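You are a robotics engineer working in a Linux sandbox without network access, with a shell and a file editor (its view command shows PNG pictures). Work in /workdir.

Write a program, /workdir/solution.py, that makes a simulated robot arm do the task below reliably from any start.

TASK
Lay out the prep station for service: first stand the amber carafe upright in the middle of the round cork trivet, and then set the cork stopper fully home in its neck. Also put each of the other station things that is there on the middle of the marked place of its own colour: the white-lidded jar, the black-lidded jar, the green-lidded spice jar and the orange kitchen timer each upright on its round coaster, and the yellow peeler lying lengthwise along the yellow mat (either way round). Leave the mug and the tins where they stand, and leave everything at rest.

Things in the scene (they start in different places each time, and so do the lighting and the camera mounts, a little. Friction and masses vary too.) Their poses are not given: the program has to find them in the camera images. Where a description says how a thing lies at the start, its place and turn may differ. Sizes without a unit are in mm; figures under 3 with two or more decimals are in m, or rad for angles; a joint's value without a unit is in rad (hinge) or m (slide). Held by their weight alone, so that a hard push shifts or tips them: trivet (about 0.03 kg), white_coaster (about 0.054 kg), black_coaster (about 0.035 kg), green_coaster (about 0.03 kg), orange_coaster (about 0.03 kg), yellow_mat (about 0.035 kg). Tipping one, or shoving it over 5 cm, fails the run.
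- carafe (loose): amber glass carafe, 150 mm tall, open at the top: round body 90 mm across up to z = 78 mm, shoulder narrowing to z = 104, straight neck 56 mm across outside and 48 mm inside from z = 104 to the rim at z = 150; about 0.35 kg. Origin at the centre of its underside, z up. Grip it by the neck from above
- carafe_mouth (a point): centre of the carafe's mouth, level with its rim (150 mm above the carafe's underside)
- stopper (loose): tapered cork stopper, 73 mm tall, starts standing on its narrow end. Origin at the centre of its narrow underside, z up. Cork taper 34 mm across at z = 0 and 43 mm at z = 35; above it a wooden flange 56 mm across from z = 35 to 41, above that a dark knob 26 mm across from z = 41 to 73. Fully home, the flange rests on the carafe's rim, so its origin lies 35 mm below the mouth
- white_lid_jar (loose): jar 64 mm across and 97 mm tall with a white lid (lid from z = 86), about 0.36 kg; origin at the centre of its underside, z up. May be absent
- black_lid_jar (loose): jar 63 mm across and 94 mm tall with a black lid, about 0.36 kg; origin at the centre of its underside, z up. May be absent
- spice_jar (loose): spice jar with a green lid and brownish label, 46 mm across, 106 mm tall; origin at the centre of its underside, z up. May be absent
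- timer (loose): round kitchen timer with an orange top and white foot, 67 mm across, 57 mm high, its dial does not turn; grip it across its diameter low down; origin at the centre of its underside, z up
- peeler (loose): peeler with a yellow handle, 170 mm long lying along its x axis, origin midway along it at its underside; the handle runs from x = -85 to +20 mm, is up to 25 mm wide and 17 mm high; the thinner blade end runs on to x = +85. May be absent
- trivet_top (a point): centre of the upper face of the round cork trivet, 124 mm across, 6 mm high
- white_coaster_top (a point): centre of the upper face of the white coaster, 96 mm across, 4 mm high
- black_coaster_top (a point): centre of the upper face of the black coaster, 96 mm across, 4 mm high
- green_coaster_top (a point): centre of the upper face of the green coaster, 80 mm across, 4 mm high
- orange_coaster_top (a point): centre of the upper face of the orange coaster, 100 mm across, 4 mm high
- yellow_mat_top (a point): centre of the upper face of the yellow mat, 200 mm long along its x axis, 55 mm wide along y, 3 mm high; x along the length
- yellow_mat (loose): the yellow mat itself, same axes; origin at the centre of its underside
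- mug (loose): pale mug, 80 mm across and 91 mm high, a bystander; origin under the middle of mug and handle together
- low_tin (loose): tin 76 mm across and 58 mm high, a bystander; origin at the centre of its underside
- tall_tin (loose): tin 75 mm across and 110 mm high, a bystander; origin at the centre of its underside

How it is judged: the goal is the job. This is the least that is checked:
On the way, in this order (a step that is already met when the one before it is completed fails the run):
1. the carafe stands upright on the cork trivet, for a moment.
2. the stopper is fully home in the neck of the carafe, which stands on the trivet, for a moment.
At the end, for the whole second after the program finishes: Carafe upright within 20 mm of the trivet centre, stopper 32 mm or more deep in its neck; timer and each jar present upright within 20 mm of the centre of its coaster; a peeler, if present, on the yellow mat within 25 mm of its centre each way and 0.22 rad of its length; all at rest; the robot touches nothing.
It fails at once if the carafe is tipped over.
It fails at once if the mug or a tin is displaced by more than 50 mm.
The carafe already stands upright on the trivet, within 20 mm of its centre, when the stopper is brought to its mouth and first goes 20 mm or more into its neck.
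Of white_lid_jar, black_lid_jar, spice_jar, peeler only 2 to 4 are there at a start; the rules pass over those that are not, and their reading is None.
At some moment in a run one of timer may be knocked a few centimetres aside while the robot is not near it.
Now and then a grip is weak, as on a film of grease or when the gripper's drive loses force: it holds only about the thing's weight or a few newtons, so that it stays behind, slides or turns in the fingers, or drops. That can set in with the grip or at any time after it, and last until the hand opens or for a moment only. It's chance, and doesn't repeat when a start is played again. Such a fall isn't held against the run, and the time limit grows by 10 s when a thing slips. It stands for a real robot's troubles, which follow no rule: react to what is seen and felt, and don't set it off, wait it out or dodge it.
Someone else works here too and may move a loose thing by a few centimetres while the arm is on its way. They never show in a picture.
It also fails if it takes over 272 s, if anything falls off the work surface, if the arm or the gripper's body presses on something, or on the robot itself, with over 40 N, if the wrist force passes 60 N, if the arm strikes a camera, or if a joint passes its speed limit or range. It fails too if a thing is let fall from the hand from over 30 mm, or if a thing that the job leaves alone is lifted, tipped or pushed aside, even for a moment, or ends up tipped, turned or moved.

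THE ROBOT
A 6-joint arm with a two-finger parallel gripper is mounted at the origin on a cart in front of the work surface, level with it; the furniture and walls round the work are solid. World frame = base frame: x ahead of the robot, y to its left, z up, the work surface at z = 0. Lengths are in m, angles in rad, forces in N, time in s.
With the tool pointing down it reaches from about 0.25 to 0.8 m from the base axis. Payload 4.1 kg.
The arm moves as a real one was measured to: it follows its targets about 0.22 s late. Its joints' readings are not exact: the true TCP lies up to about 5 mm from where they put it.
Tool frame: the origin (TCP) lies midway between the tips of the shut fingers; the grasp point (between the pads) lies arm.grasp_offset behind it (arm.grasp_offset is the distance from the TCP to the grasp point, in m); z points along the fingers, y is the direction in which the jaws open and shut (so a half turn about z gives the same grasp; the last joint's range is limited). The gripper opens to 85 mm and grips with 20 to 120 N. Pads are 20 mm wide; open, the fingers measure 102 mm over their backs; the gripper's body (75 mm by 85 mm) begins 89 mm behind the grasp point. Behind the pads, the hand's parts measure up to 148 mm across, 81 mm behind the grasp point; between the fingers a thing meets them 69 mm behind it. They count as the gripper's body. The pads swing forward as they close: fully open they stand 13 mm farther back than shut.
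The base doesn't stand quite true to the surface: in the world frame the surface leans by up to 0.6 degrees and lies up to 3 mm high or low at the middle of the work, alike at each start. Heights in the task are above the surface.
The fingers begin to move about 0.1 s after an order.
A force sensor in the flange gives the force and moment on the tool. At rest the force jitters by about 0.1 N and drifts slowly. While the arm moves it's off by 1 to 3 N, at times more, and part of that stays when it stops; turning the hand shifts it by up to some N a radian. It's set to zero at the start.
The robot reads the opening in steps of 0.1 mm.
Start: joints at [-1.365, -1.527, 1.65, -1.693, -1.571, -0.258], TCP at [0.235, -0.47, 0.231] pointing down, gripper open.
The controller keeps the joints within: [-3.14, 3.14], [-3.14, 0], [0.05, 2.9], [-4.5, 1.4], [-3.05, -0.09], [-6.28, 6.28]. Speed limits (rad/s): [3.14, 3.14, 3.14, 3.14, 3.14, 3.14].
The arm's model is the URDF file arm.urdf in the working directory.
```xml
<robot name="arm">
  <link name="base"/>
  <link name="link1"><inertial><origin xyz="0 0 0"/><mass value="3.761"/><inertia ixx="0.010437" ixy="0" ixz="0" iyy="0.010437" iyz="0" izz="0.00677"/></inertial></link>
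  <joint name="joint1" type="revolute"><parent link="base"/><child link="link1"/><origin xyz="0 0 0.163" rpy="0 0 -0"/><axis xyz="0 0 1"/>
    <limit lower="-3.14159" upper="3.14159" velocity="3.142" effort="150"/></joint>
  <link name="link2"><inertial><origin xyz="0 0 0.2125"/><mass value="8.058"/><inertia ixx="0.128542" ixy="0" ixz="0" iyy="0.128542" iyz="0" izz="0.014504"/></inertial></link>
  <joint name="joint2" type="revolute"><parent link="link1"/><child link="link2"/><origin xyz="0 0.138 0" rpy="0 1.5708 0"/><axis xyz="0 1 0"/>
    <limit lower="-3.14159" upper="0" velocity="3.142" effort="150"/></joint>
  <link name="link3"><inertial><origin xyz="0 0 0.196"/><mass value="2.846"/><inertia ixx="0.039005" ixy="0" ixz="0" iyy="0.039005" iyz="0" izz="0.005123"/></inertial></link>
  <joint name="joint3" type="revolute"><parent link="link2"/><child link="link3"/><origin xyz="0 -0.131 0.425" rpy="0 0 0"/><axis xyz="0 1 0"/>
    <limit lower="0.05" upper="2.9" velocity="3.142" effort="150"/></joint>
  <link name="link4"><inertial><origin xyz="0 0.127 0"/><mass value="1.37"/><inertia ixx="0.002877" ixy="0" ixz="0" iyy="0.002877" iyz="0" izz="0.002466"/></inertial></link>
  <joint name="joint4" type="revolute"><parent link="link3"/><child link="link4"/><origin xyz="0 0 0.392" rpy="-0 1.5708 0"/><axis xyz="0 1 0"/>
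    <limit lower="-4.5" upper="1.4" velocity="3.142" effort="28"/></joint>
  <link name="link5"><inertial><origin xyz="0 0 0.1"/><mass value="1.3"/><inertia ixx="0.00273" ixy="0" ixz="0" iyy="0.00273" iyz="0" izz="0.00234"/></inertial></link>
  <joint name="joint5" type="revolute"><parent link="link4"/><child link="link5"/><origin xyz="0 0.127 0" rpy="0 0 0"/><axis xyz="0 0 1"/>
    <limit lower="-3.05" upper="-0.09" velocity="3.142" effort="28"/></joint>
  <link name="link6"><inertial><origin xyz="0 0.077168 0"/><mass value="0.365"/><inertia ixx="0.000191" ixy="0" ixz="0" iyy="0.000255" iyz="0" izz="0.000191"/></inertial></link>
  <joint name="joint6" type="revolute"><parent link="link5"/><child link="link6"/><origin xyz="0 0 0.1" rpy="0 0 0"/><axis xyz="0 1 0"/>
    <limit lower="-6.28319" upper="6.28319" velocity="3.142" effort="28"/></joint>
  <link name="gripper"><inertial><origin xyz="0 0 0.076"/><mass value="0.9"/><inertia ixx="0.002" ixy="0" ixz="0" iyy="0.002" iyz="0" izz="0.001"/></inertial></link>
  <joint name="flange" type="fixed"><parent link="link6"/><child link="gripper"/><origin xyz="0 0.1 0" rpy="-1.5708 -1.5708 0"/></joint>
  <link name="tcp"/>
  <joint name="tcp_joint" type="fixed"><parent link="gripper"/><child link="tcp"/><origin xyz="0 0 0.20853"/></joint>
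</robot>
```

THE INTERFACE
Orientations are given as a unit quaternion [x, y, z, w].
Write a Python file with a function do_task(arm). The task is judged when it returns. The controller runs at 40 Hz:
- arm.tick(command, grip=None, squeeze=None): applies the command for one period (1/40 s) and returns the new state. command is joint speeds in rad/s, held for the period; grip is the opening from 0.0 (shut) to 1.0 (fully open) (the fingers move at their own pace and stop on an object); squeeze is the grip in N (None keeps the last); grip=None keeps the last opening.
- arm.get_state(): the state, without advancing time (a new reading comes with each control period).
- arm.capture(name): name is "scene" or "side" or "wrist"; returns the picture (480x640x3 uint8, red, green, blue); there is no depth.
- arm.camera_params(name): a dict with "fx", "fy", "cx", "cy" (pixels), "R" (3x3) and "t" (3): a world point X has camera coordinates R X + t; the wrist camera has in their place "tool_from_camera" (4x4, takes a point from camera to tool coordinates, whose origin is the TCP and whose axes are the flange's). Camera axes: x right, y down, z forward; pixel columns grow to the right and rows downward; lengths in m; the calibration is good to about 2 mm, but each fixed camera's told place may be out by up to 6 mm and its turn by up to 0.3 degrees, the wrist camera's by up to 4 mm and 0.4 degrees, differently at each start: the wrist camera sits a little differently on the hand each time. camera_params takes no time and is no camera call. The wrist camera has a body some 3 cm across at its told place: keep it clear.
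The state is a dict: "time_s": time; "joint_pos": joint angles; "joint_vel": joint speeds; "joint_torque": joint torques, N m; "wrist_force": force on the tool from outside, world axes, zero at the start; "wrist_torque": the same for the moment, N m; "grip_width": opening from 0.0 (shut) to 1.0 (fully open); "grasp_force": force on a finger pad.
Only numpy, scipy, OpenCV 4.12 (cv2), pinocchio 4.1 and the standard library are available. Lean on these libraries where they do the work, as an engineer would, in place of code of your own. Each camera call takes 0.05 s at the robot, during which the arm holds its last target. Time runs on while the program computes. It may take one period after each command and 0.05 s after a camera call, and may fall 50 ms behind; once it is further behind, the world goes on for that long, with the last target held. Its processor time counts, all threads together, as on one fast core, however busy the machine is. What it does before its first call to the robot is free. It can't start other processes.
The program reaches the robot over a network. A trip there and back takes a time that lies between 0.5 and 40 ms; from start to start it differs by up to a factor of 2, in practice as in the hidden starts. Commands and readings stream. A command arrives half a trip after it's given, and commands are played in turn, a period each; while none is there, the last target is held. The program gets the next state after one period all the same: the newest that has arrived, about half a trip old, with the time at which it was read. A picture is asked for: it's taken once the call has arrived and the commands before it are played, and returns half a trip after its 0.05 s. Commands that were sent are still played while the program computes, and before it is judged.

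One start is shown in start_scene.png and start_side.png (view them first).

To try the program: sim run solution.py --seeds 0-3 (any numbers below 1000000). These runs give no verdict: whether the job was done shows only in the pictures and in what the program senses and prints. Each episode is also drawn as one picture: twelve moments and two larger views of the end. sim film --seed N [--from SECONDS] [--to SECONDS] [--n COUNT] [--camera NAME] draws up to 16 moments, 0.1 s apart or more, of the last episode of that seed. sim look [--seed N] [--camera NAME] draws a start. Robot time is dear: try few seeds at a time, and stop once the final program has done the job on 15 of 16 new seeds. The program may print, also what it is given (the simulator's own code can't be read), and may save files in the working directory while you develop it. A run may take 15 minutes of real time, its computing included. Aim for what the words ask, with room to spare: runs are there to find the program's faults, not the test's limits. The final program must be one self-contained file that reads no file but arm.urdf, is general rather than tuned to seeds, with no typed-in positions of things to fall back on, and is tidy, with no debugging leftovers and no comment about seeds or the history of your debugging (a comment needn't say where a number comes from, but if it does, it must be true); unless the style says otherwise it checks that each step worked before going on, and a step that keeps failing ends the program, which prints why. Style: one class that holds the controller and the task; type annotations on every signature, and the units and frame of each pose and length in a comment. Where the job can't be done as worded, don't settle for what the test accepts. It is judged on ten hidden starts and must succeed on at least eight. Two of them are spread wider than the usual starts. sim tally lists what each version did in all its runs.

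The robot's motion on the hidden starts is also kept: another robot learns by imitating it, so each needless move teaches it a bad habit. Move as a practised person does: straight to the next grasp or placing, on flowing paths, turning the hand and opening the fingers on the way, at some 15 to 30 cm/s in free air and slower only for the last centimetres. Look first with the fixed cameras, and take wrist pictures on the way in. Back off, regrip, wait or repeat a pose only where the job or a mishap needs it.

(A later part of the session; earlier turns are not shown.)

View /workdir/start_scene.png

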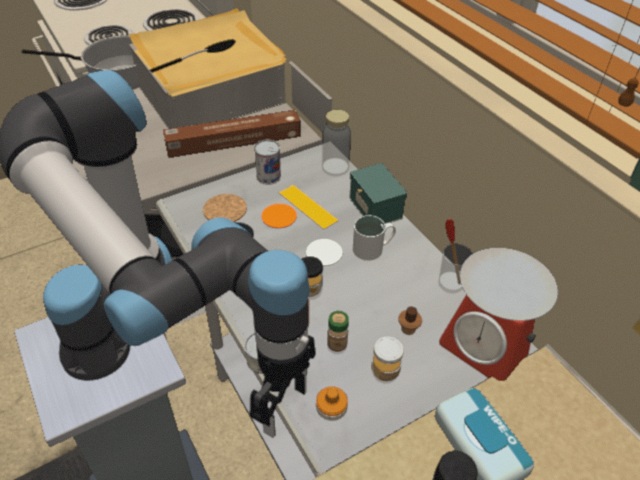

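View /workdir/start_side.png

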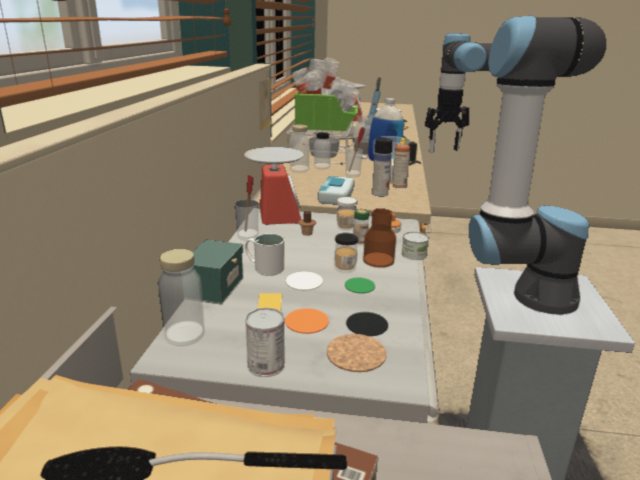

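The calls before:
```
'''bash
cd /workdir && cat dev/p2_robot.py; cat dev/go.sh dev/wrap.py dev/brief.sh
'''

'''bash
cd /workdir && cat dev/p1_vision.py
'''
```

```text


def surface(xy: Array) -> float:
    """The height (m, world) of the work surface at (x, y)."""
    return float(SURFACE[:2] @ xy[:2] + SURFACE[2])


def find(views: list[View], backdrops: list[Backdrop], shape: Shape, guess: Array) -> Finding:
    """Measure a thing near a guessed pose in several views; one from low down tells little about distance."""
    sightings = [measure(view, backdrop, shape, guess, 0.012) for view, backdrop in zip(views, backdrops)]
    information, pull, yaws = 1e-9 * np.eye(2), 1e-9 * guess[:2], []
    for view, sighting in zip(views, sightings):
        ray = sighting.pose[:3] - view.eye
        ray /= np.linalg.norm(ray)
        trust = max(merit(sighting), 0.01) ** 2
        weight = trust * (np.eye(2) - np.outer(ray[:2], ray[:2]))
        information, pull = information + weight, pull + weight @ sighting.pose[:2]
        yaws.append((trust * ray[2] ** 2, sighting.pose[3]))
    pose = np.r_[np.linalg.solve(information, pull), guess[2], max(yaws)[1]]
    return Finding(shape, pose, sum(map(merit, sightings)))


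# ---------------------------------------------------------------------------- the hand and its paths
RATE = 40.0             # Hz
JOINT_SPEED = 2.8       # rad/s, the most that is ever ordered
CRUISE = 0.26           # m/s in free air
CLIMB = 0.18            # m/s straight up or down in free air
NEAR = 0.10             # m/s down to a grasp
LOWER = 0.05            # m/s down with a load
CREEP = 0.008           # m/s until the load touches
TURN_RATE = 1.3         # rad/s
LEAN_RATE = 0.7         # rad/s
MOVE_TIME = 15.0        # s after which a move is given up
TRIES = 6               # per thing
FULL_OPENING = 0.085    # m
PAD_LENGTH = 0.062      # m
RELEASE = 0.020         # m by which the fingers open to let go
BITE = 0.012            # m from the fingertips to the axis of a lying thing that they hold
SQUEEZE = 24.0          # N; low, so that a load that meets something slides before the wrist is overloaded
BUMP = 9.0              # N of sudden push that mean a collision
SHUTTER = 0.05          # s from a picture's moment to the first reading after it
WRIST_ROLL = -0.013     # rad about the tool's z by which wrist pictures are turned; fitted to overlapping ones
OVERHEAD = 0.135        # m, world: height of the TCP that clears all things but the carafe
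HEADROOM = 0.028        # m kept between what is moved and whatever it passes over
MARGIN = 0.02           # m kept between what is moved and whatever it passes by
ALL_YAWS = np.arange(0, 2 * np.pi, np.pi / 24)  # rad, tried for round things
# The arm's outline as capsules: joint number, two ends (m, that joint's frame), radius (m).
LINKS = (
    (1, (0, 0, -0.16), (0, 0, 0.03), 0.075), (2, (0, -0.1, 0), (0, 0.03, 0), 0.065),
    (2, (0, 0, 0), (0, 0, 0.425), 0.06), (3, (0, 0.16, 0), (0, 0, 0), 0.065),
    (3, (0, 0, 0), (0, 0, 0.392), 0.05), (4, (0, -0.02, 0), (0, 0.127, 0), 0.048),
    (5, (0, 0, -0.03), (0, 0, 0.1), 0.048), (6, (0, -0.03, 0), (0, 0.25, 0), 0.05),
    (6, (0, 0.25, 0), (0, 0.28, 0), 0.04),
)


class Grip(NamedTuple):
    """How a thing is taken and where it belongs; lengths in m, in the thing's frame."""
    place: str
    width: float                        # that the gripper reads on it
    opening: float                      # of the fingers on the way in
    height: float                       # of the TCP
    weight: float                       # N, about
    along: tuple[float, ...] = (0.0,)   # x at which it may be taken, the best first


GRIPS = {
    "carafe": Grip("trivet", 0.054, 0.085, 0.107, 3.5),
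    "stopper": Grip("carafe", 0.024, 0.054, 0.047, 0.3),
    "peeler": Grip("yellow_mat", 0.021, 0.044, 0.003, 0.4, (-0.028, -0.012, -0.046, -0.064)),
    "spice_jar": Grip("green_coaster", 0.044, 0.075, 0.056, 1.5),
    "white_lid_jar": Grip("white_coaster", 0.062, 0.085, 0.046, 3.5),
    "black_lid_jar": Grip("black_coaster", 0.062, 0.085, 0.046, 3.5),
    "timer": Grip("orange_coaster", 0.065, 0.085, 0.002, 1.0),
}
OPTIONAL = ("peeler", "spice_jar", "white_lid_jar", "black_lid_jar")
ORDER_BIAS = {"peeler": -1.0, "timer": 1.0}  # the peeler needs room at its place, the timer where it starts
BYSTANDERS = {"mug": 0.05, "tall_tin": 0.03, "low_tin": 0.03}  # m kept from them; the mug has a handle
STOPPER_DEPTH = 0.035   # m, from the carafe's rim down to the stopper's origin when it is home


def smoothing_taps() -> Array:
    """Weights, oldest first, that round a path's corners and lead the arm by part of its lag."""
    bell = np.hanning(24) / np.hanning(24).sum()
    return bell - 0.10 * RATE * np.gradient(np.pad(bell, 1))[1:-1]


TAPS = smoothing_taps() / smoothing_taps().sum()


def tool_axes(yaw: float, lean: float) -> Array:
    """The tool frame's axes (columns, world) at a yaw and a lean (rad)."""
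    return pin.rpy.rpyToMatrix(0.0, lean, yaw) * (1, -1, -1)


def swing_back(opening: float) -> float:
    """How far (m) the fingertips stand behind the TCP at an opening (m)."""
    return 0.0572 - np.sqrt(0.0572 ** 2 - max(opening / 2 - 0.006, 0) ** 2)


def hand_bulk(opening: float) -> Array:
    """The hand as blobs (x, y, z, radius, half height), m, hand frame, at an opening (m)."""
    pad, tip = opening / 2, swing_back(opening)
    half = np.array([
        [0.005, pad + 0.004, tip + 0.003, 0.007, 0.009],    # fingertip, which dips as it closes
        [0.003, pad + 0.007, tip + 0.057, 0.009, 0.012],    # rib on the finger's back
        [0.010, pad + 0.004, tip + 0.086, 0.011, 0.013],    # inner link
        [0.005, pad + 0.021, tip + 0.088, 0.011, 0.012],    # outer link
        [0.005, 0.040 + 0.27 * opening, 0.122, 0.011, 0.012],
        [0.005, 0.052 + 0.10 * opening, 0.146, 0.013, 0.012],
    ])
    fingers = [half * (x, y, 1, 1, 1) for x in (-1, 1) for y in (-1, 1)]
    return np.vstack(fingers + [
        [0.0, 0.0, 0.140, 0.048, 0.034],        # body
        [0.077, 0.024, 0.190, 0.028, 0.028],    # camera
        [0.040, 0.012, 0.200, 0.030, 0.030],    # its bracket
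        [0.0, 0.0, 0.240, 0.050, 0.050],        # wrist
        [0.0, 0.0, 0.320, 0.150, 0.070],        # wrist joints
    ])


def columns(shape: Shape, pose: Array) -> Array:
    """A thing at `pose` as upright cylinders (x, y, radius, top), m, in the frame of that pose."""
    if shape.period:
        centres = to_world(np.array([(x, 0, shape.height) for x in shape.spine]), pose)
        return np.insert(centres, 2, shape.radius, axis=1)
    steps = shape.steps or ((shape.radius, shape.height),)
    return np.array([(pose[0], pose[1], radius, pose[2] + top) for radius, top in steps])


def clearances(bulk: Array, poses: Array, obstacles: Array) -> tuple[Array, Array]:
    """The level gap and the free height (m) between each blob and each obstacle at each hand pose.

    Both have the shape of `poses` with its last axis replaced by (blobs, obstacles).
    """
    x, y, z, yaw, lean = np.moveaxis(poses.astype(np.float32)[..., None], -2, 0)
    bulk, obstacles = bulk.astype(np.float32), obstacles.astype(np.float32)
    ahead = bulk[:, 0] * np.cos(lean) + bulk[:, 2] * np.sin(lean)
    x = x + ahead * np.cos(yaw) - bulk[:, 1] * np.sin(yaw)
    y = y + ahead * np.sin(yaw) + bulk[:, 1] * np.cos(yaw)
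    z = z + bulk[:, 2] * np.cos(lean) - bulk[:, 0] * np.sin(lean) - bulk[:, 4]
    gap = np.sqrt((x[..., None] - obstacles[:, 0]) ** 2 + (y[..., None] - obstacles[:, 1]) ** 2)
    return gap - bulk[:, 3:4] - obstacles[:, 2], z[..., None] - obstacles[:, 3]


def crowding(bulk: Array, poses: Array, obstacles: Array) -> Array:
    """For each hand pose, how tight it is: 0 with room all round, above about 2 if it would touch."""
    gap, free = clearances(bulk, poses, obstacles)
    room = np.maximum(gap, free).min(axis=1)
    return np.sum(np.maximum(1 - room / obstacles[:, 4], 0) ** 2 + 300 * np.maximum(0.005 - room, 0), axis=1)


def hand_poses(relative: Array, pose: Array) -> Array:
    """Hand poses given in the frame of a thing at `pose`, in the world frame.

    Their yaws are within half a turn of the one that points the camera's side away from the base.
    """
    outward = np.arctan2(pose[1], pose[0])
    yaw = outward + wrap(relative[..., 3:4] + pose[3] - outward)
    return np.concatenate([to_world(relative[..., :3], pose), yaw, relative[..., 4:]], axis=-1)


def strain(poses: Array, yaw: Any) -> Array:
    """For each hand pose, the cost of turning to it from a yaw (rad) and of how awkward it is for the arm."""
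    twist = poses[:, 3] - np.arctan2(poses[:, 1], poses[:, 0])
    back = np.sin(poses[:, 4:]) * np.c_[np.cos(poses[:, 3]), np.sin(poses[:, 3])]
    wrist = np.linalg.norm(poses[:, :2] + 0.31 * back, axis=1)
    inward = np.maximum(-np.sin(poses[:, 4]) * np.cos(twist), 0)
    return (0.25 * np.abs(poses[:, 3] - yaw) + 0.1 * twist ** 2 + 2 * inward ** 2
            + 100 * np.maximum(np.abs(wrist - 0.55) - 0.22, 0))


def arch(floor: Array) -> Array:
    """The lowest concave profile that nowhere lies under `floor`, whose samples are evenly spaced."""
    index = np.arange(len(floor))
    first, last = np.triu_indices(len(floor), 1)
    share = (index[:, None] - first) / (last - first)
    chords = floor[first] + share * (floor[last] - floor[first])
    return np.where((share >= 0) & (share <= 1), chords, -np.inf).max(axis=1)


def find_path(start: Array, goal: Array, bulk: Array, obstacles: Array, loaded: bool) -> Array:
    """Hand poses (world) along a bow from above `start` to above `goal` that clears the obstacles.

    A load is carried low, round things rather than over them; the empty hand goes over the top.
    """
    share = np.linspace(0, 1, 25)
    line = start + share[:, None] * (goal - start)
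    span = goal[:2] - start[:2]
    length = np.linalg.norm(span)
    bows = grid(np.linspace(-0.42, 0.42, 7)) @ np.array([3 * share * (1 - share) ** 2, 3 * share ** 2 * (1 - share)])
    paths = line + bows[..., None] * np.array([-span[1], span[0], 0, 0, 0])
    gap, free = clearances(bulk, paths, obstacles)
    # What stands close beside either end needs no more room than it has there.
    ends = np.where(gap[:, [0, -1]] > 0.003, gap[:, [0, -1]] - 0.002, 1.0)
    away = (0.25 * length * share[:, None, None]).astype(np.float32)
    margin = np.minimum(np.minimum(ends[:, :1] + away, ends[:, 1:] + away[::-1]), obstacles[:, 4].astype(np.float32))
    lift = np.where(gap < margin, HEADROOM - free, 0).max(axis=(2, 3)).clip(0)
    lift = np.maximum(lift, min(0.015, 0.06 * length) * np.sin(np.pi * share))
    if not loaded:
        inland = np.minimum(share, 1 - share) * length > 0.06
        lift = np.maximum(lift, inland * (OVERHEAD - line[:, 2]))
    radius = np.linalg.norm(paths[..., :2], axis=2)
    outside = np.maximum(min(0.34, radius[0, 0], radius[0, -1]) - radius, 0) + np.maximum(radius - 0.78, 0)
    cost = (np.linalg.norm(np.diff(paths[..., :2], axis=1), axis=2).sum(axis=1) + 0.1 * length * np.abs(bows).max(axis=1)
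            + (1.2 if loaded else 0.3) * lift.max(axis=1) + 20 * outside.max(axis=1))
    best = np.argmin(cost)
    paths[best, :, 2] = arch(line[:, 2] + lift[best])
    return paths[best]


def box(low: tuple[float, float, float], high: tuple[float, float, float]) -> Array:
    """The corners of a box with the given opposite corners."""
    return np.array(list(itertools.product(*zip(low, high))))


def finger_boxes(opening: float) -> list[Array]:
    """The corners (m, tool frame) of boxes round the fingers and their links at an opening (m)."""
    pad, tip = opening / 2, -swing_back(opening)
    boxes = (box((-0.012, pad - 0.001, tip + 0.001), (0.012, pad + 0.009, tip - 0.085)),
             box((-0.008, pad, tip - 0.044), (0.008, pad + 0.016, tip - 0.085)),
             box((-0.020, pad - 0.008, tip - 0.080), (0.021, pad + 0.033, tip - 0.110)),
             box((-0.020, pad / 3, -0.112), (0.021, 0.075, -0.130)))
    return [corners * (1, side, 1) for corners in boxes for side in (-1, 1)]


def mount_error(picture: Array, matrix: Array, opening: float) -> Array:
    """How far (m, tool frame) the wrist camera sits from its told place, going by the two pads.

    `matrix` takes the tool frame to pixels as told; `opening` is in m.
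    """
    pad, tip = opening / 2, -swing_back(opening)
    pads = [box((-0.010, side * pad, tip), (0.010, side * (pad + 0.001), tip - PAD_LENGTH)) for side in (-1, 1)]
    rims = [outline(matrix, corners, 60) for corners in pads]
    points, normals = (np.vstack(arrays) for arrays in zip(*rims))
    bright = cv2.LUT(picture, (255 * np.linspace(0, 1, 256) ** 0.6).astype(np.uint8))
    shift = np.zeros(3)
    for reach in (0.007, 0.002, 0.001):
        pixels = project(matrix, points + shift)
        slopes = np.column_stack([np.sum((project(matrix, points + shift + step) - pixels) * normals, axis=1)
                                  for step in 1e-4 * np.eye(3)]) / 1e-4
        strength, inside = edge_profiles(bright, pixels, normals, int(np.abs(slopes).sum(axis=1).max() * reach) + 2)
        strength *= np.where(picture.reshape(-1, 3)[flat_index(inside)].max(axis=2) < 60, 1.0, 0.3)
        strength = cv2.blur(strength, (5 if reach > 0.005 else 1, 1))
        shift += best_move(strength, slopes, np.full(3, reach))[0]
    return -shift


def lens(params: dict[str, Any]) -> Array:
    """A camera's 3x3 intrinsic matrix, pixels."""
    return np.array([[params["fx"], 0, params["cx"]], [0, params["fy"], params["cy"]], [0, 0, 1]])
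cd /workdir; cat dev/p1_vision.py dev/p2_robot.py dev/p3_task.py > solution.py; cat solution.py dev/wrap.py > dev/logged.py
sim run ${2:-dev/logged.py} --seeds $1 | tee dev/last.txt
python - <<'P'
import re,os
for s,k in re.findall(r'seed (\d+):(?:(?!seed \d+:).)*?KEY (\d+)',open('dev/last.txt').read(),re.S):
    if os.path.exists(f'data/run_{k}.pkl'): os.rename(f'data/run_{k}.pkl',f'data/r{s}.pkl')
P


import pickle as _pk, time as _tm, traceback as _tb
class _Rec:
    def __init__(s,arm): s.arm=arm; s.log=[]; s.pics=[]; s.grasp_offset=arm.grasp_offset; s.st=None; s.ev=[]
    def tick(s,c,grip=None,squeeze=None):
        st=s.arm.tick(c,grip=grip,squeeze=squeeze); p=s.st
        s.put((st,np.array(c),grip,p.carrot.copy(),p.load)); return st
    def put(s,x): _pk.dump(x,s.f); s.f.flush()
    def get_state(s): return s.arm.get_state()
    def camera_params(s,n): return s.arm.camera_params(n)
    def capture(s,n):
        a=s.arm.get_state(); im=s.arm.capture(n); p=s.st
        s.put(dict(cam=n,im=cv2.imencode('.jpg',im,[cv2.IMWRITE_JPEG_QUALITY,98,cv2.IMWRITE_JPEG_SAMPLING_FACTOR,cv2.IMWRITE_JPEG_SAMPLING_FACTOR_444])[1],par=s.arm.camera_params(n),a=a,b=s.arm.get_state(),poses=dict(p.poses),load=p.load,load_pose=p.load_pose.copy(),mount=p.mount.copy(),aim={k:v.copy() for k,v in p.aim.items()},exact=set(p.exact),lying=set(p.lying),load_lean=p.load_lean)); return im
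_print=print
def do_task(arm):
    global print
    np.set_printoptions(precision=1,suppress=True,linewidth=170)
    r=_Rec(arm); key='%08d'%(int(abs(arm.camera_params('scene')['t'][0])*1e8)); _print('KEY',key); r.f=open(f'data/run_{key}.pkl','wb')
    print=lambda *a:_print('%.1f'%arm.get_state()['time_s'],*a)
    p=r.st=PrepStation(r); p.debug=None
    try: p.run()
    except RuntimeError as e: print('Stopped:',e)
    except Exception: _print(_tb.format_exc())
    finally:
        print('END',{n:(p.poses[n]-p.goal_pose(n))[:2].__mul__(1000).round().tolist() for n in GRIPS if n in p.poses and GRIPS[n].place in p.poses})
        r.capture('scene'); r.capture('side')
grep -vE 'KEY|drawn| off |touch|^    [0-9.]+ [a-z_]+$|printed:' dev/last.txt | sed 's/(forces smoothed.*limit)//'
```

```text
"""Lay out the prep station: carafe on the trivet, stopper in it, the rest on their places.

Things are modelled as stacks of coloured convex parts. They are found by colour and measured by
outline, first with the fixed cameras and then, on the way in, with the wrist camera.

Units: lengths in m, angles in rad, forces in N, times in s, pixels as (column, row).
World frame: the robot's base, x ahead, y left, z up.
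A *pose* is (x, y, z, yaw) of a thing's origin, the middle of its underside; world frame unless said.
A *hand pose* is (x, y, z, yaw, lean) of the TCP, world frame unless said: yaw is the heading of the
tool's x axis (the wrist camera's side) and lean is the hand's tilt from the vertical towards that side.
Hand frame: the tool frame turned half round its x axis, so that z points to the wrist.
Level frame: the hand frame without the lean.
"""
from __future__ import annotations

import itertools
import time
from collections import deque
from typing import Any, Callable, Generator, Iterator, NamedTuple

import cv2
import numpy as np
import pinocchio as pin

cv2.setNumThreads(1)
Array = np.ndarray

# ---------------------------------------------------------------------------- the cell
TABLE_LOW, TABLE_HIGH = np.array([0.30, -0.48]), np.array([0.86, 0.43])  # corners (x, y), m, world
SURFACE = np.array([0.0052, 0.0038, -0.0026])  # its height is SURFACE @ (x, y, 1), m, world; found by touch
# Furnishings that never move, as upright cylinders (x, y, radius, top), m, world.
FIXTURES = np.array([
    [0.785, -0.400, 0.105, 0.200],  # scales
    [0.830, -0.230, 0.045, 0.200],  # beaker with a spatula
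    [0.825, 0.070, 0.075, 0.100],   # recipe box, right half
    [0.835, 0.110, 0.070, 0.100],   # recipe box, left half
    [0.825, 0.315, 0.050, 0.180],   # storage jar
])

# ---------------------------------------------------------------------------- how things look
TABLE_GREY = 110.0  # every picture is white-balanced so that the table has this level
# Ranges of hue (degrees), saturation (0..1) and value (as a multiple of the table's).
COLOURS = {
    "table": ((0, 360), (0.0, 0.18), (0.86, 1.10)),     # and smooth
    "other": ((0, 360), (0.0, 1.0), (0.0, 3.0)),        # and not table
    "neutral": ((0, 360), (0.0, 0.40), (0.28, 3.0)),    # and not table
    "white": ((0, 360), (0.0, 0.22), (1.09, 3.0)),
    "pale": ((0, 360), (0.0, 0.24), (0.78, 3.0)),
    "slate": ((0, 360), (0.0, 0.50), (0.12, 0.82)),
    "black": ((0, 360), (0.0, 0.60), (0.0, 0.42)),
    "green": ((85, 160), (0.38, 1.0), (0.45, 1.6)),
    "moss": ((65, 158), (0.24, 1.0), (0.10, 1.0)),
    "yellow": ((39, 68), (0.48, 1.0), (0.60, 3.0)),
    "orange": ((10, 38), (0.62, 1.0), (0.96, 3.0)),
    "rust": ((10, 39), (0.55, 1.0), (0.40, 3.0)),
    "honey": ((22, 52), (0.30, 1.0), (0.35, 1.5)),
    "cork": ((10, 42), (0.30, 0.82), (0.58, 1.35)),
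    "amber": ((2, 36), (0.48, 1.0), (0.14, 0.98)),
    "brown": ((0, 42), (0.28, 1.0), (0.06, 0.72)),
}
BIT = {name: 1 << i for i, name in enumerate(COLOURS)}
VAGUE = BIT["other"] | BIT["neutral"] | BIT["slate"]  # colours that any known thing or furnishing explains
ALL_CAMERAS = ("scene", "side", "wrist")
FOUND = 0.28  # merit, summed over the views, from which a thing counts as found
FIRM = 0.02  # share of an outline that must face a direction to fix the position in it


class Part(NamedTuple):
    """A convex, evenly coloured piece of a thing; points in m, in the thing's frame."""
    corners: Array
    inner: Array        # points spread through its volume
    colour: int         # a bit of BIT
    weight: float       # how telling its colour is
    sharp: bool         # whether its outline is good to measure on


class Shape(NamedTuple):
    """A thing's parts, bottom first, and its bulk; lengths in m, in the thing's frame."""
    parts: tuple[Part, ...]
    radius: float
    height: float
    spine: tuple[float, ...] = (0.0,)   # x of the upright cylinders that make up its bulk
    period: float = 0.0                 # turn after which it looks the same, rad; 0 if it is round
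    steps: tuple[tuple[float, float], ...] = ()  # (radius, top) of its bulk's tiers, if it narrows


def make_part(low: Array, high: Array, colour: str, weight: float, sharp: bool) -> Part:
    """The part spanned by a lower and an upper loop of points (m, thing's frame)."""
    step = max(1, len(low) // 12)
    layers = []
    for share in (0.5,) if high[0, 2] - low[0, 2] < 0.018 else (0.15, 0.5, 0.85):
        loop = low + share * (high - low)
        middle = loop.mean(axis=0)
        layers += [middle + 0.88 * (loop[::step] - middle), middle + 0.5 * (loop[1::2 * step] - middle)]
    return Part(np.vstack([low, high]), np.vstack(layers), BIT[colour], weight, sharp)


def drum(z0: float, z1: float, r0: float, r1: float, colour: str, weight: float = 1.0,
         sharp: bool = True) -> Part:
    """A round part from height z0, radius r0 to height z1, radius r1, all in mm."""
    turn = np.linspace(0, 2 * np.pi, 36, endpoint=False)
    low, high = (np.c_[r * np.cos(turn), r * np.sin(turn), np.full(36, z)] / 1000
                 for z, r in ((z0, r0), (z1, r1)))
    return make_part(low, high, colour, weight, sharp)


def slab(z0: float, z1: float, stations: list[tuple[float, float]], colour: str,
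         weight: float = 1.0) -> Part:
    """A flat part between heights z0 and z1, given by (x, half width) stations, all in mm."""
    x, half = np.array(stations, float).T
    along = np.union1d(x, np.linspace(x[0], x[-1], 7))
    side = np.interp(along, x, half)
    loop = np.vstack([np.c_[along, side], np.c_[along, -side][::-1]])
    low, high = (np.c_[loop, np.full(len(loop), z)] / 1000 for z in (z0, z1))
    return make_part(low, high, colour, weight, True)


UNIT_DRUM = drum(0, 1000, 1000, 1000, "other").corners

# In the order of search: the large and plain first, so that they explain their pixels.
SHAPES = {
    "yellow_mat": Shape((slab(0, 3, [(-100, 27.5), (100, 27.5)], "yellow"),), 0.028, 0.003,
                        (-0.075, -0.025, 0.025, 0.075), np.pi),
    "orange_coaster": Shape((drum(0, 4, 50, 50, "orange"),), 0.050, 0.004),
    "carafe": Shape((drum(0, 78, 44.3, 44.3, "amber"), drum(78, 104, 44.3, 27.5, "amber"),
                     drum(104, 150, 27.5, 27.5, "amber")), 0.045, 0.150,
                    steps=((0.045, 0.085), (0.039, 0.100), (0.029, 0.150))),
    "trivet": Shape((drum(0, 6, 62, 62, "cork"),), 0.062, 0.006),
    "green_coaster": Shape((drum(0, 4, 40, 40, "green"),), 0.040, 0.004),
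    "black_coaster": Shape((drum(0, 4, 48, 48, "black"),), 0.048, 0.004),
    "white_coaster": Shape((drum(0, 4, 48, 48, "white"),), 0.048, 0.004),
    "tall_tin": Shape((drum(0, 110, 37.5, 37.5, "other"), drum(109, 110, 37.5, 37.5, "pale", 0.5)), 0.038, 0.110),
    "mug": Shape((drum(0, 91, 40, 40, "neutral"), drum(90, 91, 40, 40, "slate")), 0.042, 0.091),
    "timer": Shape((drum(0, 21, 33, 33.5, "neutral", 0.7), drum(21, 33, 33, 28, "orange"),
                    drum(36, 57, 13, 11, "rust")), 0.034, 0.057),
    "black_lid_jar": Shape((drum(4, 30, 27, 29, "other", 0.3, False), drum(30, 62, 28, 28, "honey", 0.7, False),
                            drum(81, 94, 31, 31, "black")), 0.032, 0.094),
    "white_lid_jar": Shape((drum(5, 30, 28, 30, "other", 0.3), drum(30, 62, 29, 29, "honey", 1.0, False),
                            drum(87, 97, 31, 31, "pale", 0.3), drum(96, 97, 28, 28, "white", 0.7, False)),
                           0.032, 0.097),
    "spice_jar": Shape((drum(6, 70, 22, 22, "other", 0.4, False), drum(89, 106, 22.5, 22.5, "moss", 2.0),
                        drum(105, 106, 16, 16, "honey", 0.7, False)), 0.023, 0.106),
    "stopper": Shape((drum(0, 35, 17, 21.5, "brown", 0.5), drum(35, 41, 28, 28, "cork"),
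                      drum(41, 73, 13, 13, "brown")), 0.028, 0.073),
    "peeler": Shape((slab(5, 9, [(20, 7), (76, 6.5), (85, 1)], "pale", 0.3),
                     slab(6, 12, [(-85, 7), (-80, 11.5), (-40, 12.5), (-15, 12), (20, 7.5)], "yellow"),
                     slab(15, 16, [(-77, 2), (-73, 3.5), (-68, 2)], "black", 2.0)),
                    0.014, 0.017, (-0.072, -0.048, -0.024, 0.0, 0.024, 0.048, 0.072), 2 * np.pi),
    "low_tin": Shape((drum(0, 58, 38, 38, "other"), drum(57, 58, 38, 38, "pale", 0.5)), 0.038, 0.058),
}

# For things that can fall over: the height (m) on their axis at which they are then gripped, the
# slope (rad) of that axis when they lie, and the width (m) that the gripper reads there.
FALLEN = {"stopper": (0.038, 0.30, 0.054), "spice_jar": (0.055, 0.0, 0.044), "timer": (0.028, 0.0, 0.065),
          "white_lid_jar": (0.048, 0.0, 0.062), "black_lid_jar": (0.048, 0.0, 0.062)}


def laid_down(shape: Shape, middle: float, slope: float) -> Shape:
    """A round thing on its side, top towards +x at a slope (rad), origin under the axis point `middle` (m)."""
    turn = pin.rpy.rpyToMatrix(0.0, np.pi / 2 - slope, 0.0).T
    shift = (0, 0, shape.radius) - np.array([0, 0, middle]) @ turn
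    parts = tuple(part._replace(corners=part.corners @ turn + shift, inner=part.inner @ turn + shift, sharp=True)
                  for part in shape.parts if np.ptp(part.corners[:, 2]) > 0.002)
    return Shape(parts, shape.radius, 2 * shape.radius, (0.015 - middle, 0.0, shape.height - middle - 0.015), 2 * np.pi)


LYING = {name: laid_down(SHAPES[name], middle, slope) for name, (middle, slope, _) in FALLEN.items()}


# ---------------------------------------------------------------------------- pictures
class View(NamedTuple):
    """One picture, ready to measure in."""
    camera: str
    matrix: Array   # 3x4, takes a homogeneous world point (m) to homogeneous pixels
    eye: Array      # the camera's place, m, world
    rgb: Array      # white-balanced picture
    bits: Array     # per pixel, the bits of the colours that it fits
    robot: Array    # per pixel, 2 where the robot is in the way, 1 where its load is, else 0


class Backdrop(NamedTuple):
    """What the things that are already known put at each pixel of a view."""
    colour: Array   # the bit of the colour expected there
    reach: Array    # level distance from the camera to the upright thing seen there, m


class Sighting(NamedTuple):
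    """A thing measured in one view."""
    pose: Array     # world
    colour: float   # agreement of the colours, -1..1
    edge: float     # sharpness of the outline, 0..1
    seen: float     # share of the outline that is in plain sight
    hold: Array     # 2x2, how firmly the edges that were found fix x and y


class Finding(NamedTuple):
    """A thing measured in several views."""
    shape: Shape
    pose: Array     # world
    merit: float    # summed over the views


def colour_tables() -> list[Array]:
    """For each of OpenCV's 8-bit H, S and V, the table from level to colour bits."""
    levels = np.arange(256)
    axes = (levels * 2.0, levels / 255.0, levels / TABLE_GREY)
    return [sum(((axis >= box[i][0]) & (axis <= box[i][1])) * BIT[name] for name, box in COLOURS.items())
            .astype(np.uint16) for i, axis in enumerate(axes)]


COLOUR_TABLES = colour_tables()
BLANK = Backdrop(np.zeros((480, 640), np.uint16), np.full((480, 640), 9.0, np.float32))


def wrap(angle: Any, period: float = 2 * np.pi) -> Any:
    """The angle (rad) brought within half a period of zero."""
    return (angle + period / 2) % period - period / 2


def to_world(points: Array, pose: Array) -> Array:
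    """Points (m) in the frame of a thing at `pose`, in the world frame."""
    cos, sin = np.cos(pose[3]), np.sin(pose[3])
    return points @ np.array([[cos, sin, 0], [-sin, cos, 0], [0, 0, 1]]) + pose[:3]


def project(matrix: Array, points: Array) -> Array:
    """The pixels of points (m, in the frame that the 3x4 matrix takes them from)."""
    ray = points @ matrix[:, :3].T + matrix[:, 3]
    return ray[..., :2] / np.maximum(ray[..., 2:], 0.02)


def paint(image: Array, pixels: Array, value: float) -> None:
    """Fill the convex hull of the pixels."""
    cv2.fillConvexPoly(image, cv2.convexHull(np.rint(pixels).astype(np.int32)), value)


def flat_index(pixels: Array) -> Array:
    """Indices into a flattened picture; pixels outside it land on its border."""
    column = np.clip(pixels[..., 0] + 0.5, 0, 639).astype(np.int32)
    return np.clip(pixels[..., 1] + 0.5, 0, 479).astype(np.int32) * 640 + column


def make_view(camera: str, picture: Array, matrix: Array, robot: Array) -> View:
    """Balance a picture on the table's local colour and sort its pixels into colours."""
    eye = -np.linalg.solve(matrix[:, :3], matrix[:, 3])
    haze = max(np.percentile(picture[::4, ::4, 1], 0.3) - 10, 0)  # the black hand is always in view
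    picture = cv2.subtract(picture, (haze, haze, haze, 0))
    small = picture[8::16, 8::16].astype(np.float32) + 1
    columns, rows = np.meshgrid(np.arange(8, 640, 16), np.arange(8, 480, 16))
    rays = np.dstack([columns, rows, np.ones_like(rows)]) @ np.linalg.inv(matrix[:, :3]).T
    ground = eye[:2] + rays[..., :2] * eye[2] / np.maximum(-rays[..., 2:], 1e-6)
    bare = np.all((ground > TABLE_LOW) & (ground < TABLE_HIGH), axis=2) & (robot[8::16, 8::16] == 0)
    bare &= (small.min(axis=2) > 0.5 * small.max(axis=2)) & (small.max(axis=2) > 55)
    typical = np.median(small[bare] if bare.any() else small.reshape(-1, 3), axis=0)
    bare &= np.abs(np.log(small / typical)).max(axis=2) < 0.16
    weight = cv2.GaussianBlur(bare.astype(np.float32), (0, 0), 4)[..., None] + 0.01
    local = (cv2.GaussianBlur(small * bare[..., None], (0, 0), 4) + 0.01 * typical) / weight
    gain = cv2.resize((TABLE_GREY / local).astype(np.float32), (640, 480))
    rgb = cv2.multiply(picture, gain, dtype=cv2.CV_8U)
    hue, saturation, value = cv2.split(cv2.cvtColor(rgb, cv2.COLOR_RGB2HSV))
    if camera != "wrist":  # glare washes out the fixed cameras' colours; vivid things are always in their view
        vivid = np.percentile(saturation[::4, ::4][value[::4, ::4] > 0.8 * TABLE_GREY], 99.3)
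        saturation = cv2.convertScaleAbs(saturation, alpha=np.clip(190 / vivid, 1.0, 1.6))
    bits = np.bitwise_and.reduce([cv2.LUT(channel, table) for channel, table in
                                  zip((hue, saturation, value), COLOUR_TABLES)])
    smooth = cv2.morphologyEx(cv2.blur(value, (3, 3)), cv2.MORPH_GRADIENT, np.ones((3, 3))) < 6
    bits &= ~np.where(smooth & (bits & BIT["table"] > 0), np.uint16(BIT["other"] | BIT["neutral"]),
                      np.uint16(BIT["table"]))
    robot[[0, -1]] = robot[:, [0, -1]] = 2
    return View(camera, matrix, eye, rgb, bits, robot)


def make_backdrop(view: View, known: list[tuple[Shape, Array]]) -> Backdrop:
    """Draw the known things, each a shape and its pose, as the view should show them."""
    colour, reach = BLANK.colour + VAGUE, BLANK.reach.copy()
    corners = np.where(grid(np.arange(2)), TABLE_HIGH, TABLE_LOW)
    paint(colour, project(view.matrix, np.c_[corners, np.zeros(4)]), 0)
    for x, y, radius, top in FIXTURES:
        paint(colour, project(view.matrix, UNIT_DRUM * (radius, radius, top) + (x, y, 0)), VAGUE)
    ranked = [(np.linalg.norm(pose[:2] - view.eye[:2]), shape, pose) for shape, pose in known]
    for distance, shape, pose in sorted(ranked, key=lambda item: (item[1].height > 0.01, -item[0])):
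        whole = [project(view.matrix, to_world(part.corners, pose)) for part in shape.parts]
        for part, pixels in zip(shape.parts, whole):
            paint(colour, pixels, part.colour | VAGUE)
        if shape.height > 0.03:
            paint(reach, np.vstack(whole), distance)
    return Backdrop(colour, reach)


def part_labels(view: View, shape: Shape, pose: Array) -> tuple[Array, list[Array]]:
    """A small picture of which part is in front (1, 2, ...), and each part's place in it.

    The second result holds, per part, the pixels of its inner points in that picture.
    """
    corners = [project(view.matrix, to_world(part.corners, pose)) for part in shape.parts]
    low, high = np.vstack(corners).min(axis=0), np.vstack(corners).max(axis=0)
    scale = 62 / (high - low)
    labels = np.zeros((64, 64), np.uint8)
    for number, pixels in enumerate(corners, 1):
        paint(labels, (pixels - low) * scale, number)
    return labels, [np.rint((project(view.matrix, to_world(part.inner, pose)) - low) * scale).astype(int).clip(0, 63)
                    for part in shape.parts]


def colour_scores(view: View, backdrop: Backdrop, shape: Shape, pose: Array, shifts: Array,
                  unseen: float = 1.0) -> Array:
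    """How well the colours agree (-1..1) with the thing at `pose` moved by each (x, y) shift (m, world).

    Hidden points draw the score towards 0, with `unseen` times the weight of the others.
    """
    labels, spots = part_labels(view, shape, pose)
    points, colours, weights = [], [], []
    for number, (part, spot) in enumerate(zip(shape.parts, spots), 1):
        shown = part.inner[labels[spot[:, 1], spot[:, 0]] == number]
        if len(shown):
            points.append(shown)
            colours += [part.colour] * len(shown)
            weights += [part.weight * np.sqrt(np.count_nonzero(labels == number)) / len(shown)] * len(shown)
    rays = (to_world(np.vstack(points), pose) @ view.matrix[:, :3].T + view.matrix[:, 3]).astype(np.float32)
    rays = rays + (shifts @ view.matrix[:, :2].T).astype(np.float32)[:, None]
    index = flat_index(rays[..., :2] / np.maximum(rays[..., 2:], 0.02))
    bits = view.bits.ravel()[index]
    colours = np.array(colours, np.uint16)
    explained = (bits & backdrop.colour.ravel()[index] & (colours | ~np.uint16(VAGUE))) > 0
    evidence = np.where(bits & colours, np.where(explained, 0.1, 1.0),
                        np.where(explained | (bits & BIT["table"] > 0), -1.0, -0.4))
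    distance = np.linalg.norm(pose[:2] + shifts - view.eye[:2], axis=1)[:, None]
    distance = distance - 0.03 if shape.height > 0.01 else distance + 0.1
    seen = np.where((view.robot.ravel()[index] > 0) | (backdrop.reach.ravel()[index] < distance), 0, weights)
    return (evidence * seen).sum(axis=1) / ((1 - unseen) * seen.sum(axis=1) + unseen * sum(weights))


def outline(matrix: Array, corners: Array, count: int) -> tuple[Array, Array]:
    """Points (m) evenly along the outline of a convex body, and their outward normals in the picture."""
    pixels = project(matrix, corners)
    order = cv2.convexHull(pixels.astype(np.float32), returnPoints=False)[:, 0]
    order = np.r_[order, order[0]]
    sides = np.diff(pixels[order], axis=0)
    ends = np.r_[0, np.cumsum(np.linalg.norm(sides, axis=1) + 1e-9)]
    along = (np.arange(count) + 0.5) / count * ends[-1]
    side = np.searchsorted(ends, along) - 1
    points = np.column_stack([np.interp(along, ends, axis) for axis in corners[order].T])
    return points, sides[side, ::-1] * (1, -1) / np.diff(ends)[side, None]


def edge_profiles(rgb: Array, pixels: Array, normals: Array, span: int) -> tuple[Array, Array]:
    """Edge strength (0..1) from -span to span pixels along each normal, and the pixels 2 further in."""
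    line = (pixels[:, None] + normals[:, None] * np.arange(-span - 2, span + 2)[:, None]).astype(np.float32)
    strip = cv2.remap(rgb, line, None, cv2.INTER_LINEAR, borderMode=cv2.BORDER_REPLICATE).astype(np.float32)
    step = np.linalg.norm(strip[:, 3:] - strip[:, 1:-2], axis=2)
    return cv2.GaussianBlur(step / (step + 25), (3, 1), 0.5), line[:, :-3]


def best_move(strength: Array, slopes: Array, limits: Array) -> tuple[Array, Array]:
    """The move, within +-limits, that puts an outline on the strongest edges, and each point's strength.

    `slopes` tells by how many pixels each point goes outward per unit of each parameter.
    """
    span, rows = strength.shape[1] // 2, np.arange(len(strength))
    move, found = np.zeros(len(limits)), strength[:, span]
    for scale, count in ((1.0, 13 if len(limits) < 3 else 9), (0.2, 5), (0.06, 5)):
        trials = move + scale * limits * grid(np.linspace(-1, 1, count), len(limits))
        at = np.clip(trials @ slopes.T + span, 0, 2 * span - 1e-3)
        below = at.astype(int)
        values = strength[rows, below] * (below + 1 - at) + strength[rows, below + 1] * (at - below)
        best = np.argmax(values.mean(axis=1) - 0.01 * np.sum((trials / limits) ** 2, axis=1))
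        move, found = trials[best], values[best]
    return move, found


def grid(axis: Array, dimensions: int = 2) -> Array:
    """All points whose coordinates are taken from `axis`, one to a row."""
    return np.stack(np.meshgrid(*[axis] * dimensions, indexing="ij"), axis=-1).reshape(-1, dimensions)


def fit_outline(view: View, backdrop: Backdrop, shape: Shape, pose: Array, limits: Array) -> Sighting:
    """Change a thing's pose by up to +-limits (x, y, z, yaw; m and rad) until its outline lies on the edges."""
    hulls = [cv2.convexHull(project(view.matrix, to_world(part.corners, pose)).astype(np.float32))
             for part in shape.parts]
    points, normals, colours = [], [], []
    for number, part in enumerate(shape.parts):
        if part.sharp:
            count = int(np.clip(np.ptp(part.corners[:, :2], axis=0).max() * 600, 8, 48))
            rim, outward = outline(view.matrix, to_world(part.corners, pose), count)
            free = [all(cv2.pointPolygonTest(hull, pixel, False) < 0 for hull in hulls[number + 1:])
                    for pixel in project(view.matrix, rim).tolist()]
            points.append(rim[free])
            normals.append(outward[free])
            colours += [part.colour] * sum(free)
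    points, normals = np.vstack(points), np.vstack(normals)
    pixels = project(view.matrix, points)
    index = flat_index(pixels)
    distance = np.linalg.norm(pose[:2] - view.eye[:2]) + (-0.03 if shape.height > 0.01 else 0.1)
    clear = (view.robot.ravel()[index] == 0) & (backdrop.reach.ravel()[index] > distance)
    if clear.sum() < 8:
        return Sighting(pose, 0.0, 0.0, 0.0, np.zeros((2, 2)))
    points, normals, pixels, colours = points[clear], normals[clear], pixels[clear], np.array(colours)[clear]
    stride = 1.8 if view.camera == "wrist" else 1.0  # pixels; close up, the shapes' own errors show
    motions = [*np.eye(3), np.cross((0, 0, 1), points - pose[:3])]
    slopes = np.column_stack([np.sum((project(view.matrix, points + 1e-4 * motion) - pixels) * normals, axis=1)
                              for motion in motions]) / (1e-4 * stride)
    strength, inside = edge_profiles(view.rgb, pixels, normals * stride, int(np.max(np.abs(slopes) @ limits)) + 2)
    strength *= np.where(view.bits.ravel()[flat_index(inside)] & colours[:, None], 1.0, 0.6)
    pose = pose.copy()
    move, found = best_move(strength, slopes[:, limits > 0], limits[limits > 0])
    pose[limits > 0] += move
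    firm = slopes[found > 0.4, :2]
    firm /= np.linalg.norm(firm, axis=1, keepdims=True)
    colour = colour_scores(view, backdrop, shape, pose, np.zeros((1, 2)))[0]
    return Sighting(pose, colour, found.mean(), clear.mean(), firm.T @ firm / len(clear))


def measure(view: View, backdrop: Backdrop, shape: Shape, pose: Array, reach: float) -> Sighting:
    """Find a thing in one view within about `reach` (m) of `pose`: first by colour, then by outline.

    In a direction in which no edge is seen, it is left where `pose` has it.
    """
    shifts = grid(np.linspace(-reach, reach, 2 * int(reach / 0.005) + 1))
    turns = np.linspace(-1, 1, 7) * min(0.5, 10 * reach) if shape.period else [0.0]
    scores = np.array([colour_scores(view, backdrop, shape, pose + (0, 0, 0, turn), shifts, 0.15) - 0.05 * abs(turn)
                       for turn in turns]) - 1.5 * np.linalg.norm(shifts, axis=1)
    turn, shift = np.unravel_index(np.argmax(scores), scores.shape)
    found, limits = pose + (*shifts[shift], 0, turns[turn]), np.array([1, 1, 0, 16 * bool(shape.period)])
    for size in (0.008 if view.camera == "wrist" else 0.014, 0.003):
        sighting = fit_outline(view, backdrop, shape, found, size * limits)
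        found = sighting.pose
    firmness, directions = np.linalg.eigh(sighting.hold)
    loose = directions[:, firmness < FIRM]
    found[:2] -= loose @ loose.T @ (found[:2] - pose[:2])
    return sighting


def merit(sighting: Sighting) -> float:
    """How much a sighting speaks for the thing being there: about 1 at best, below 0 against."""
    return 0.6 * sighting.colour + 1.3 * (sighting.edge - 0.35) * sighting.seen
```

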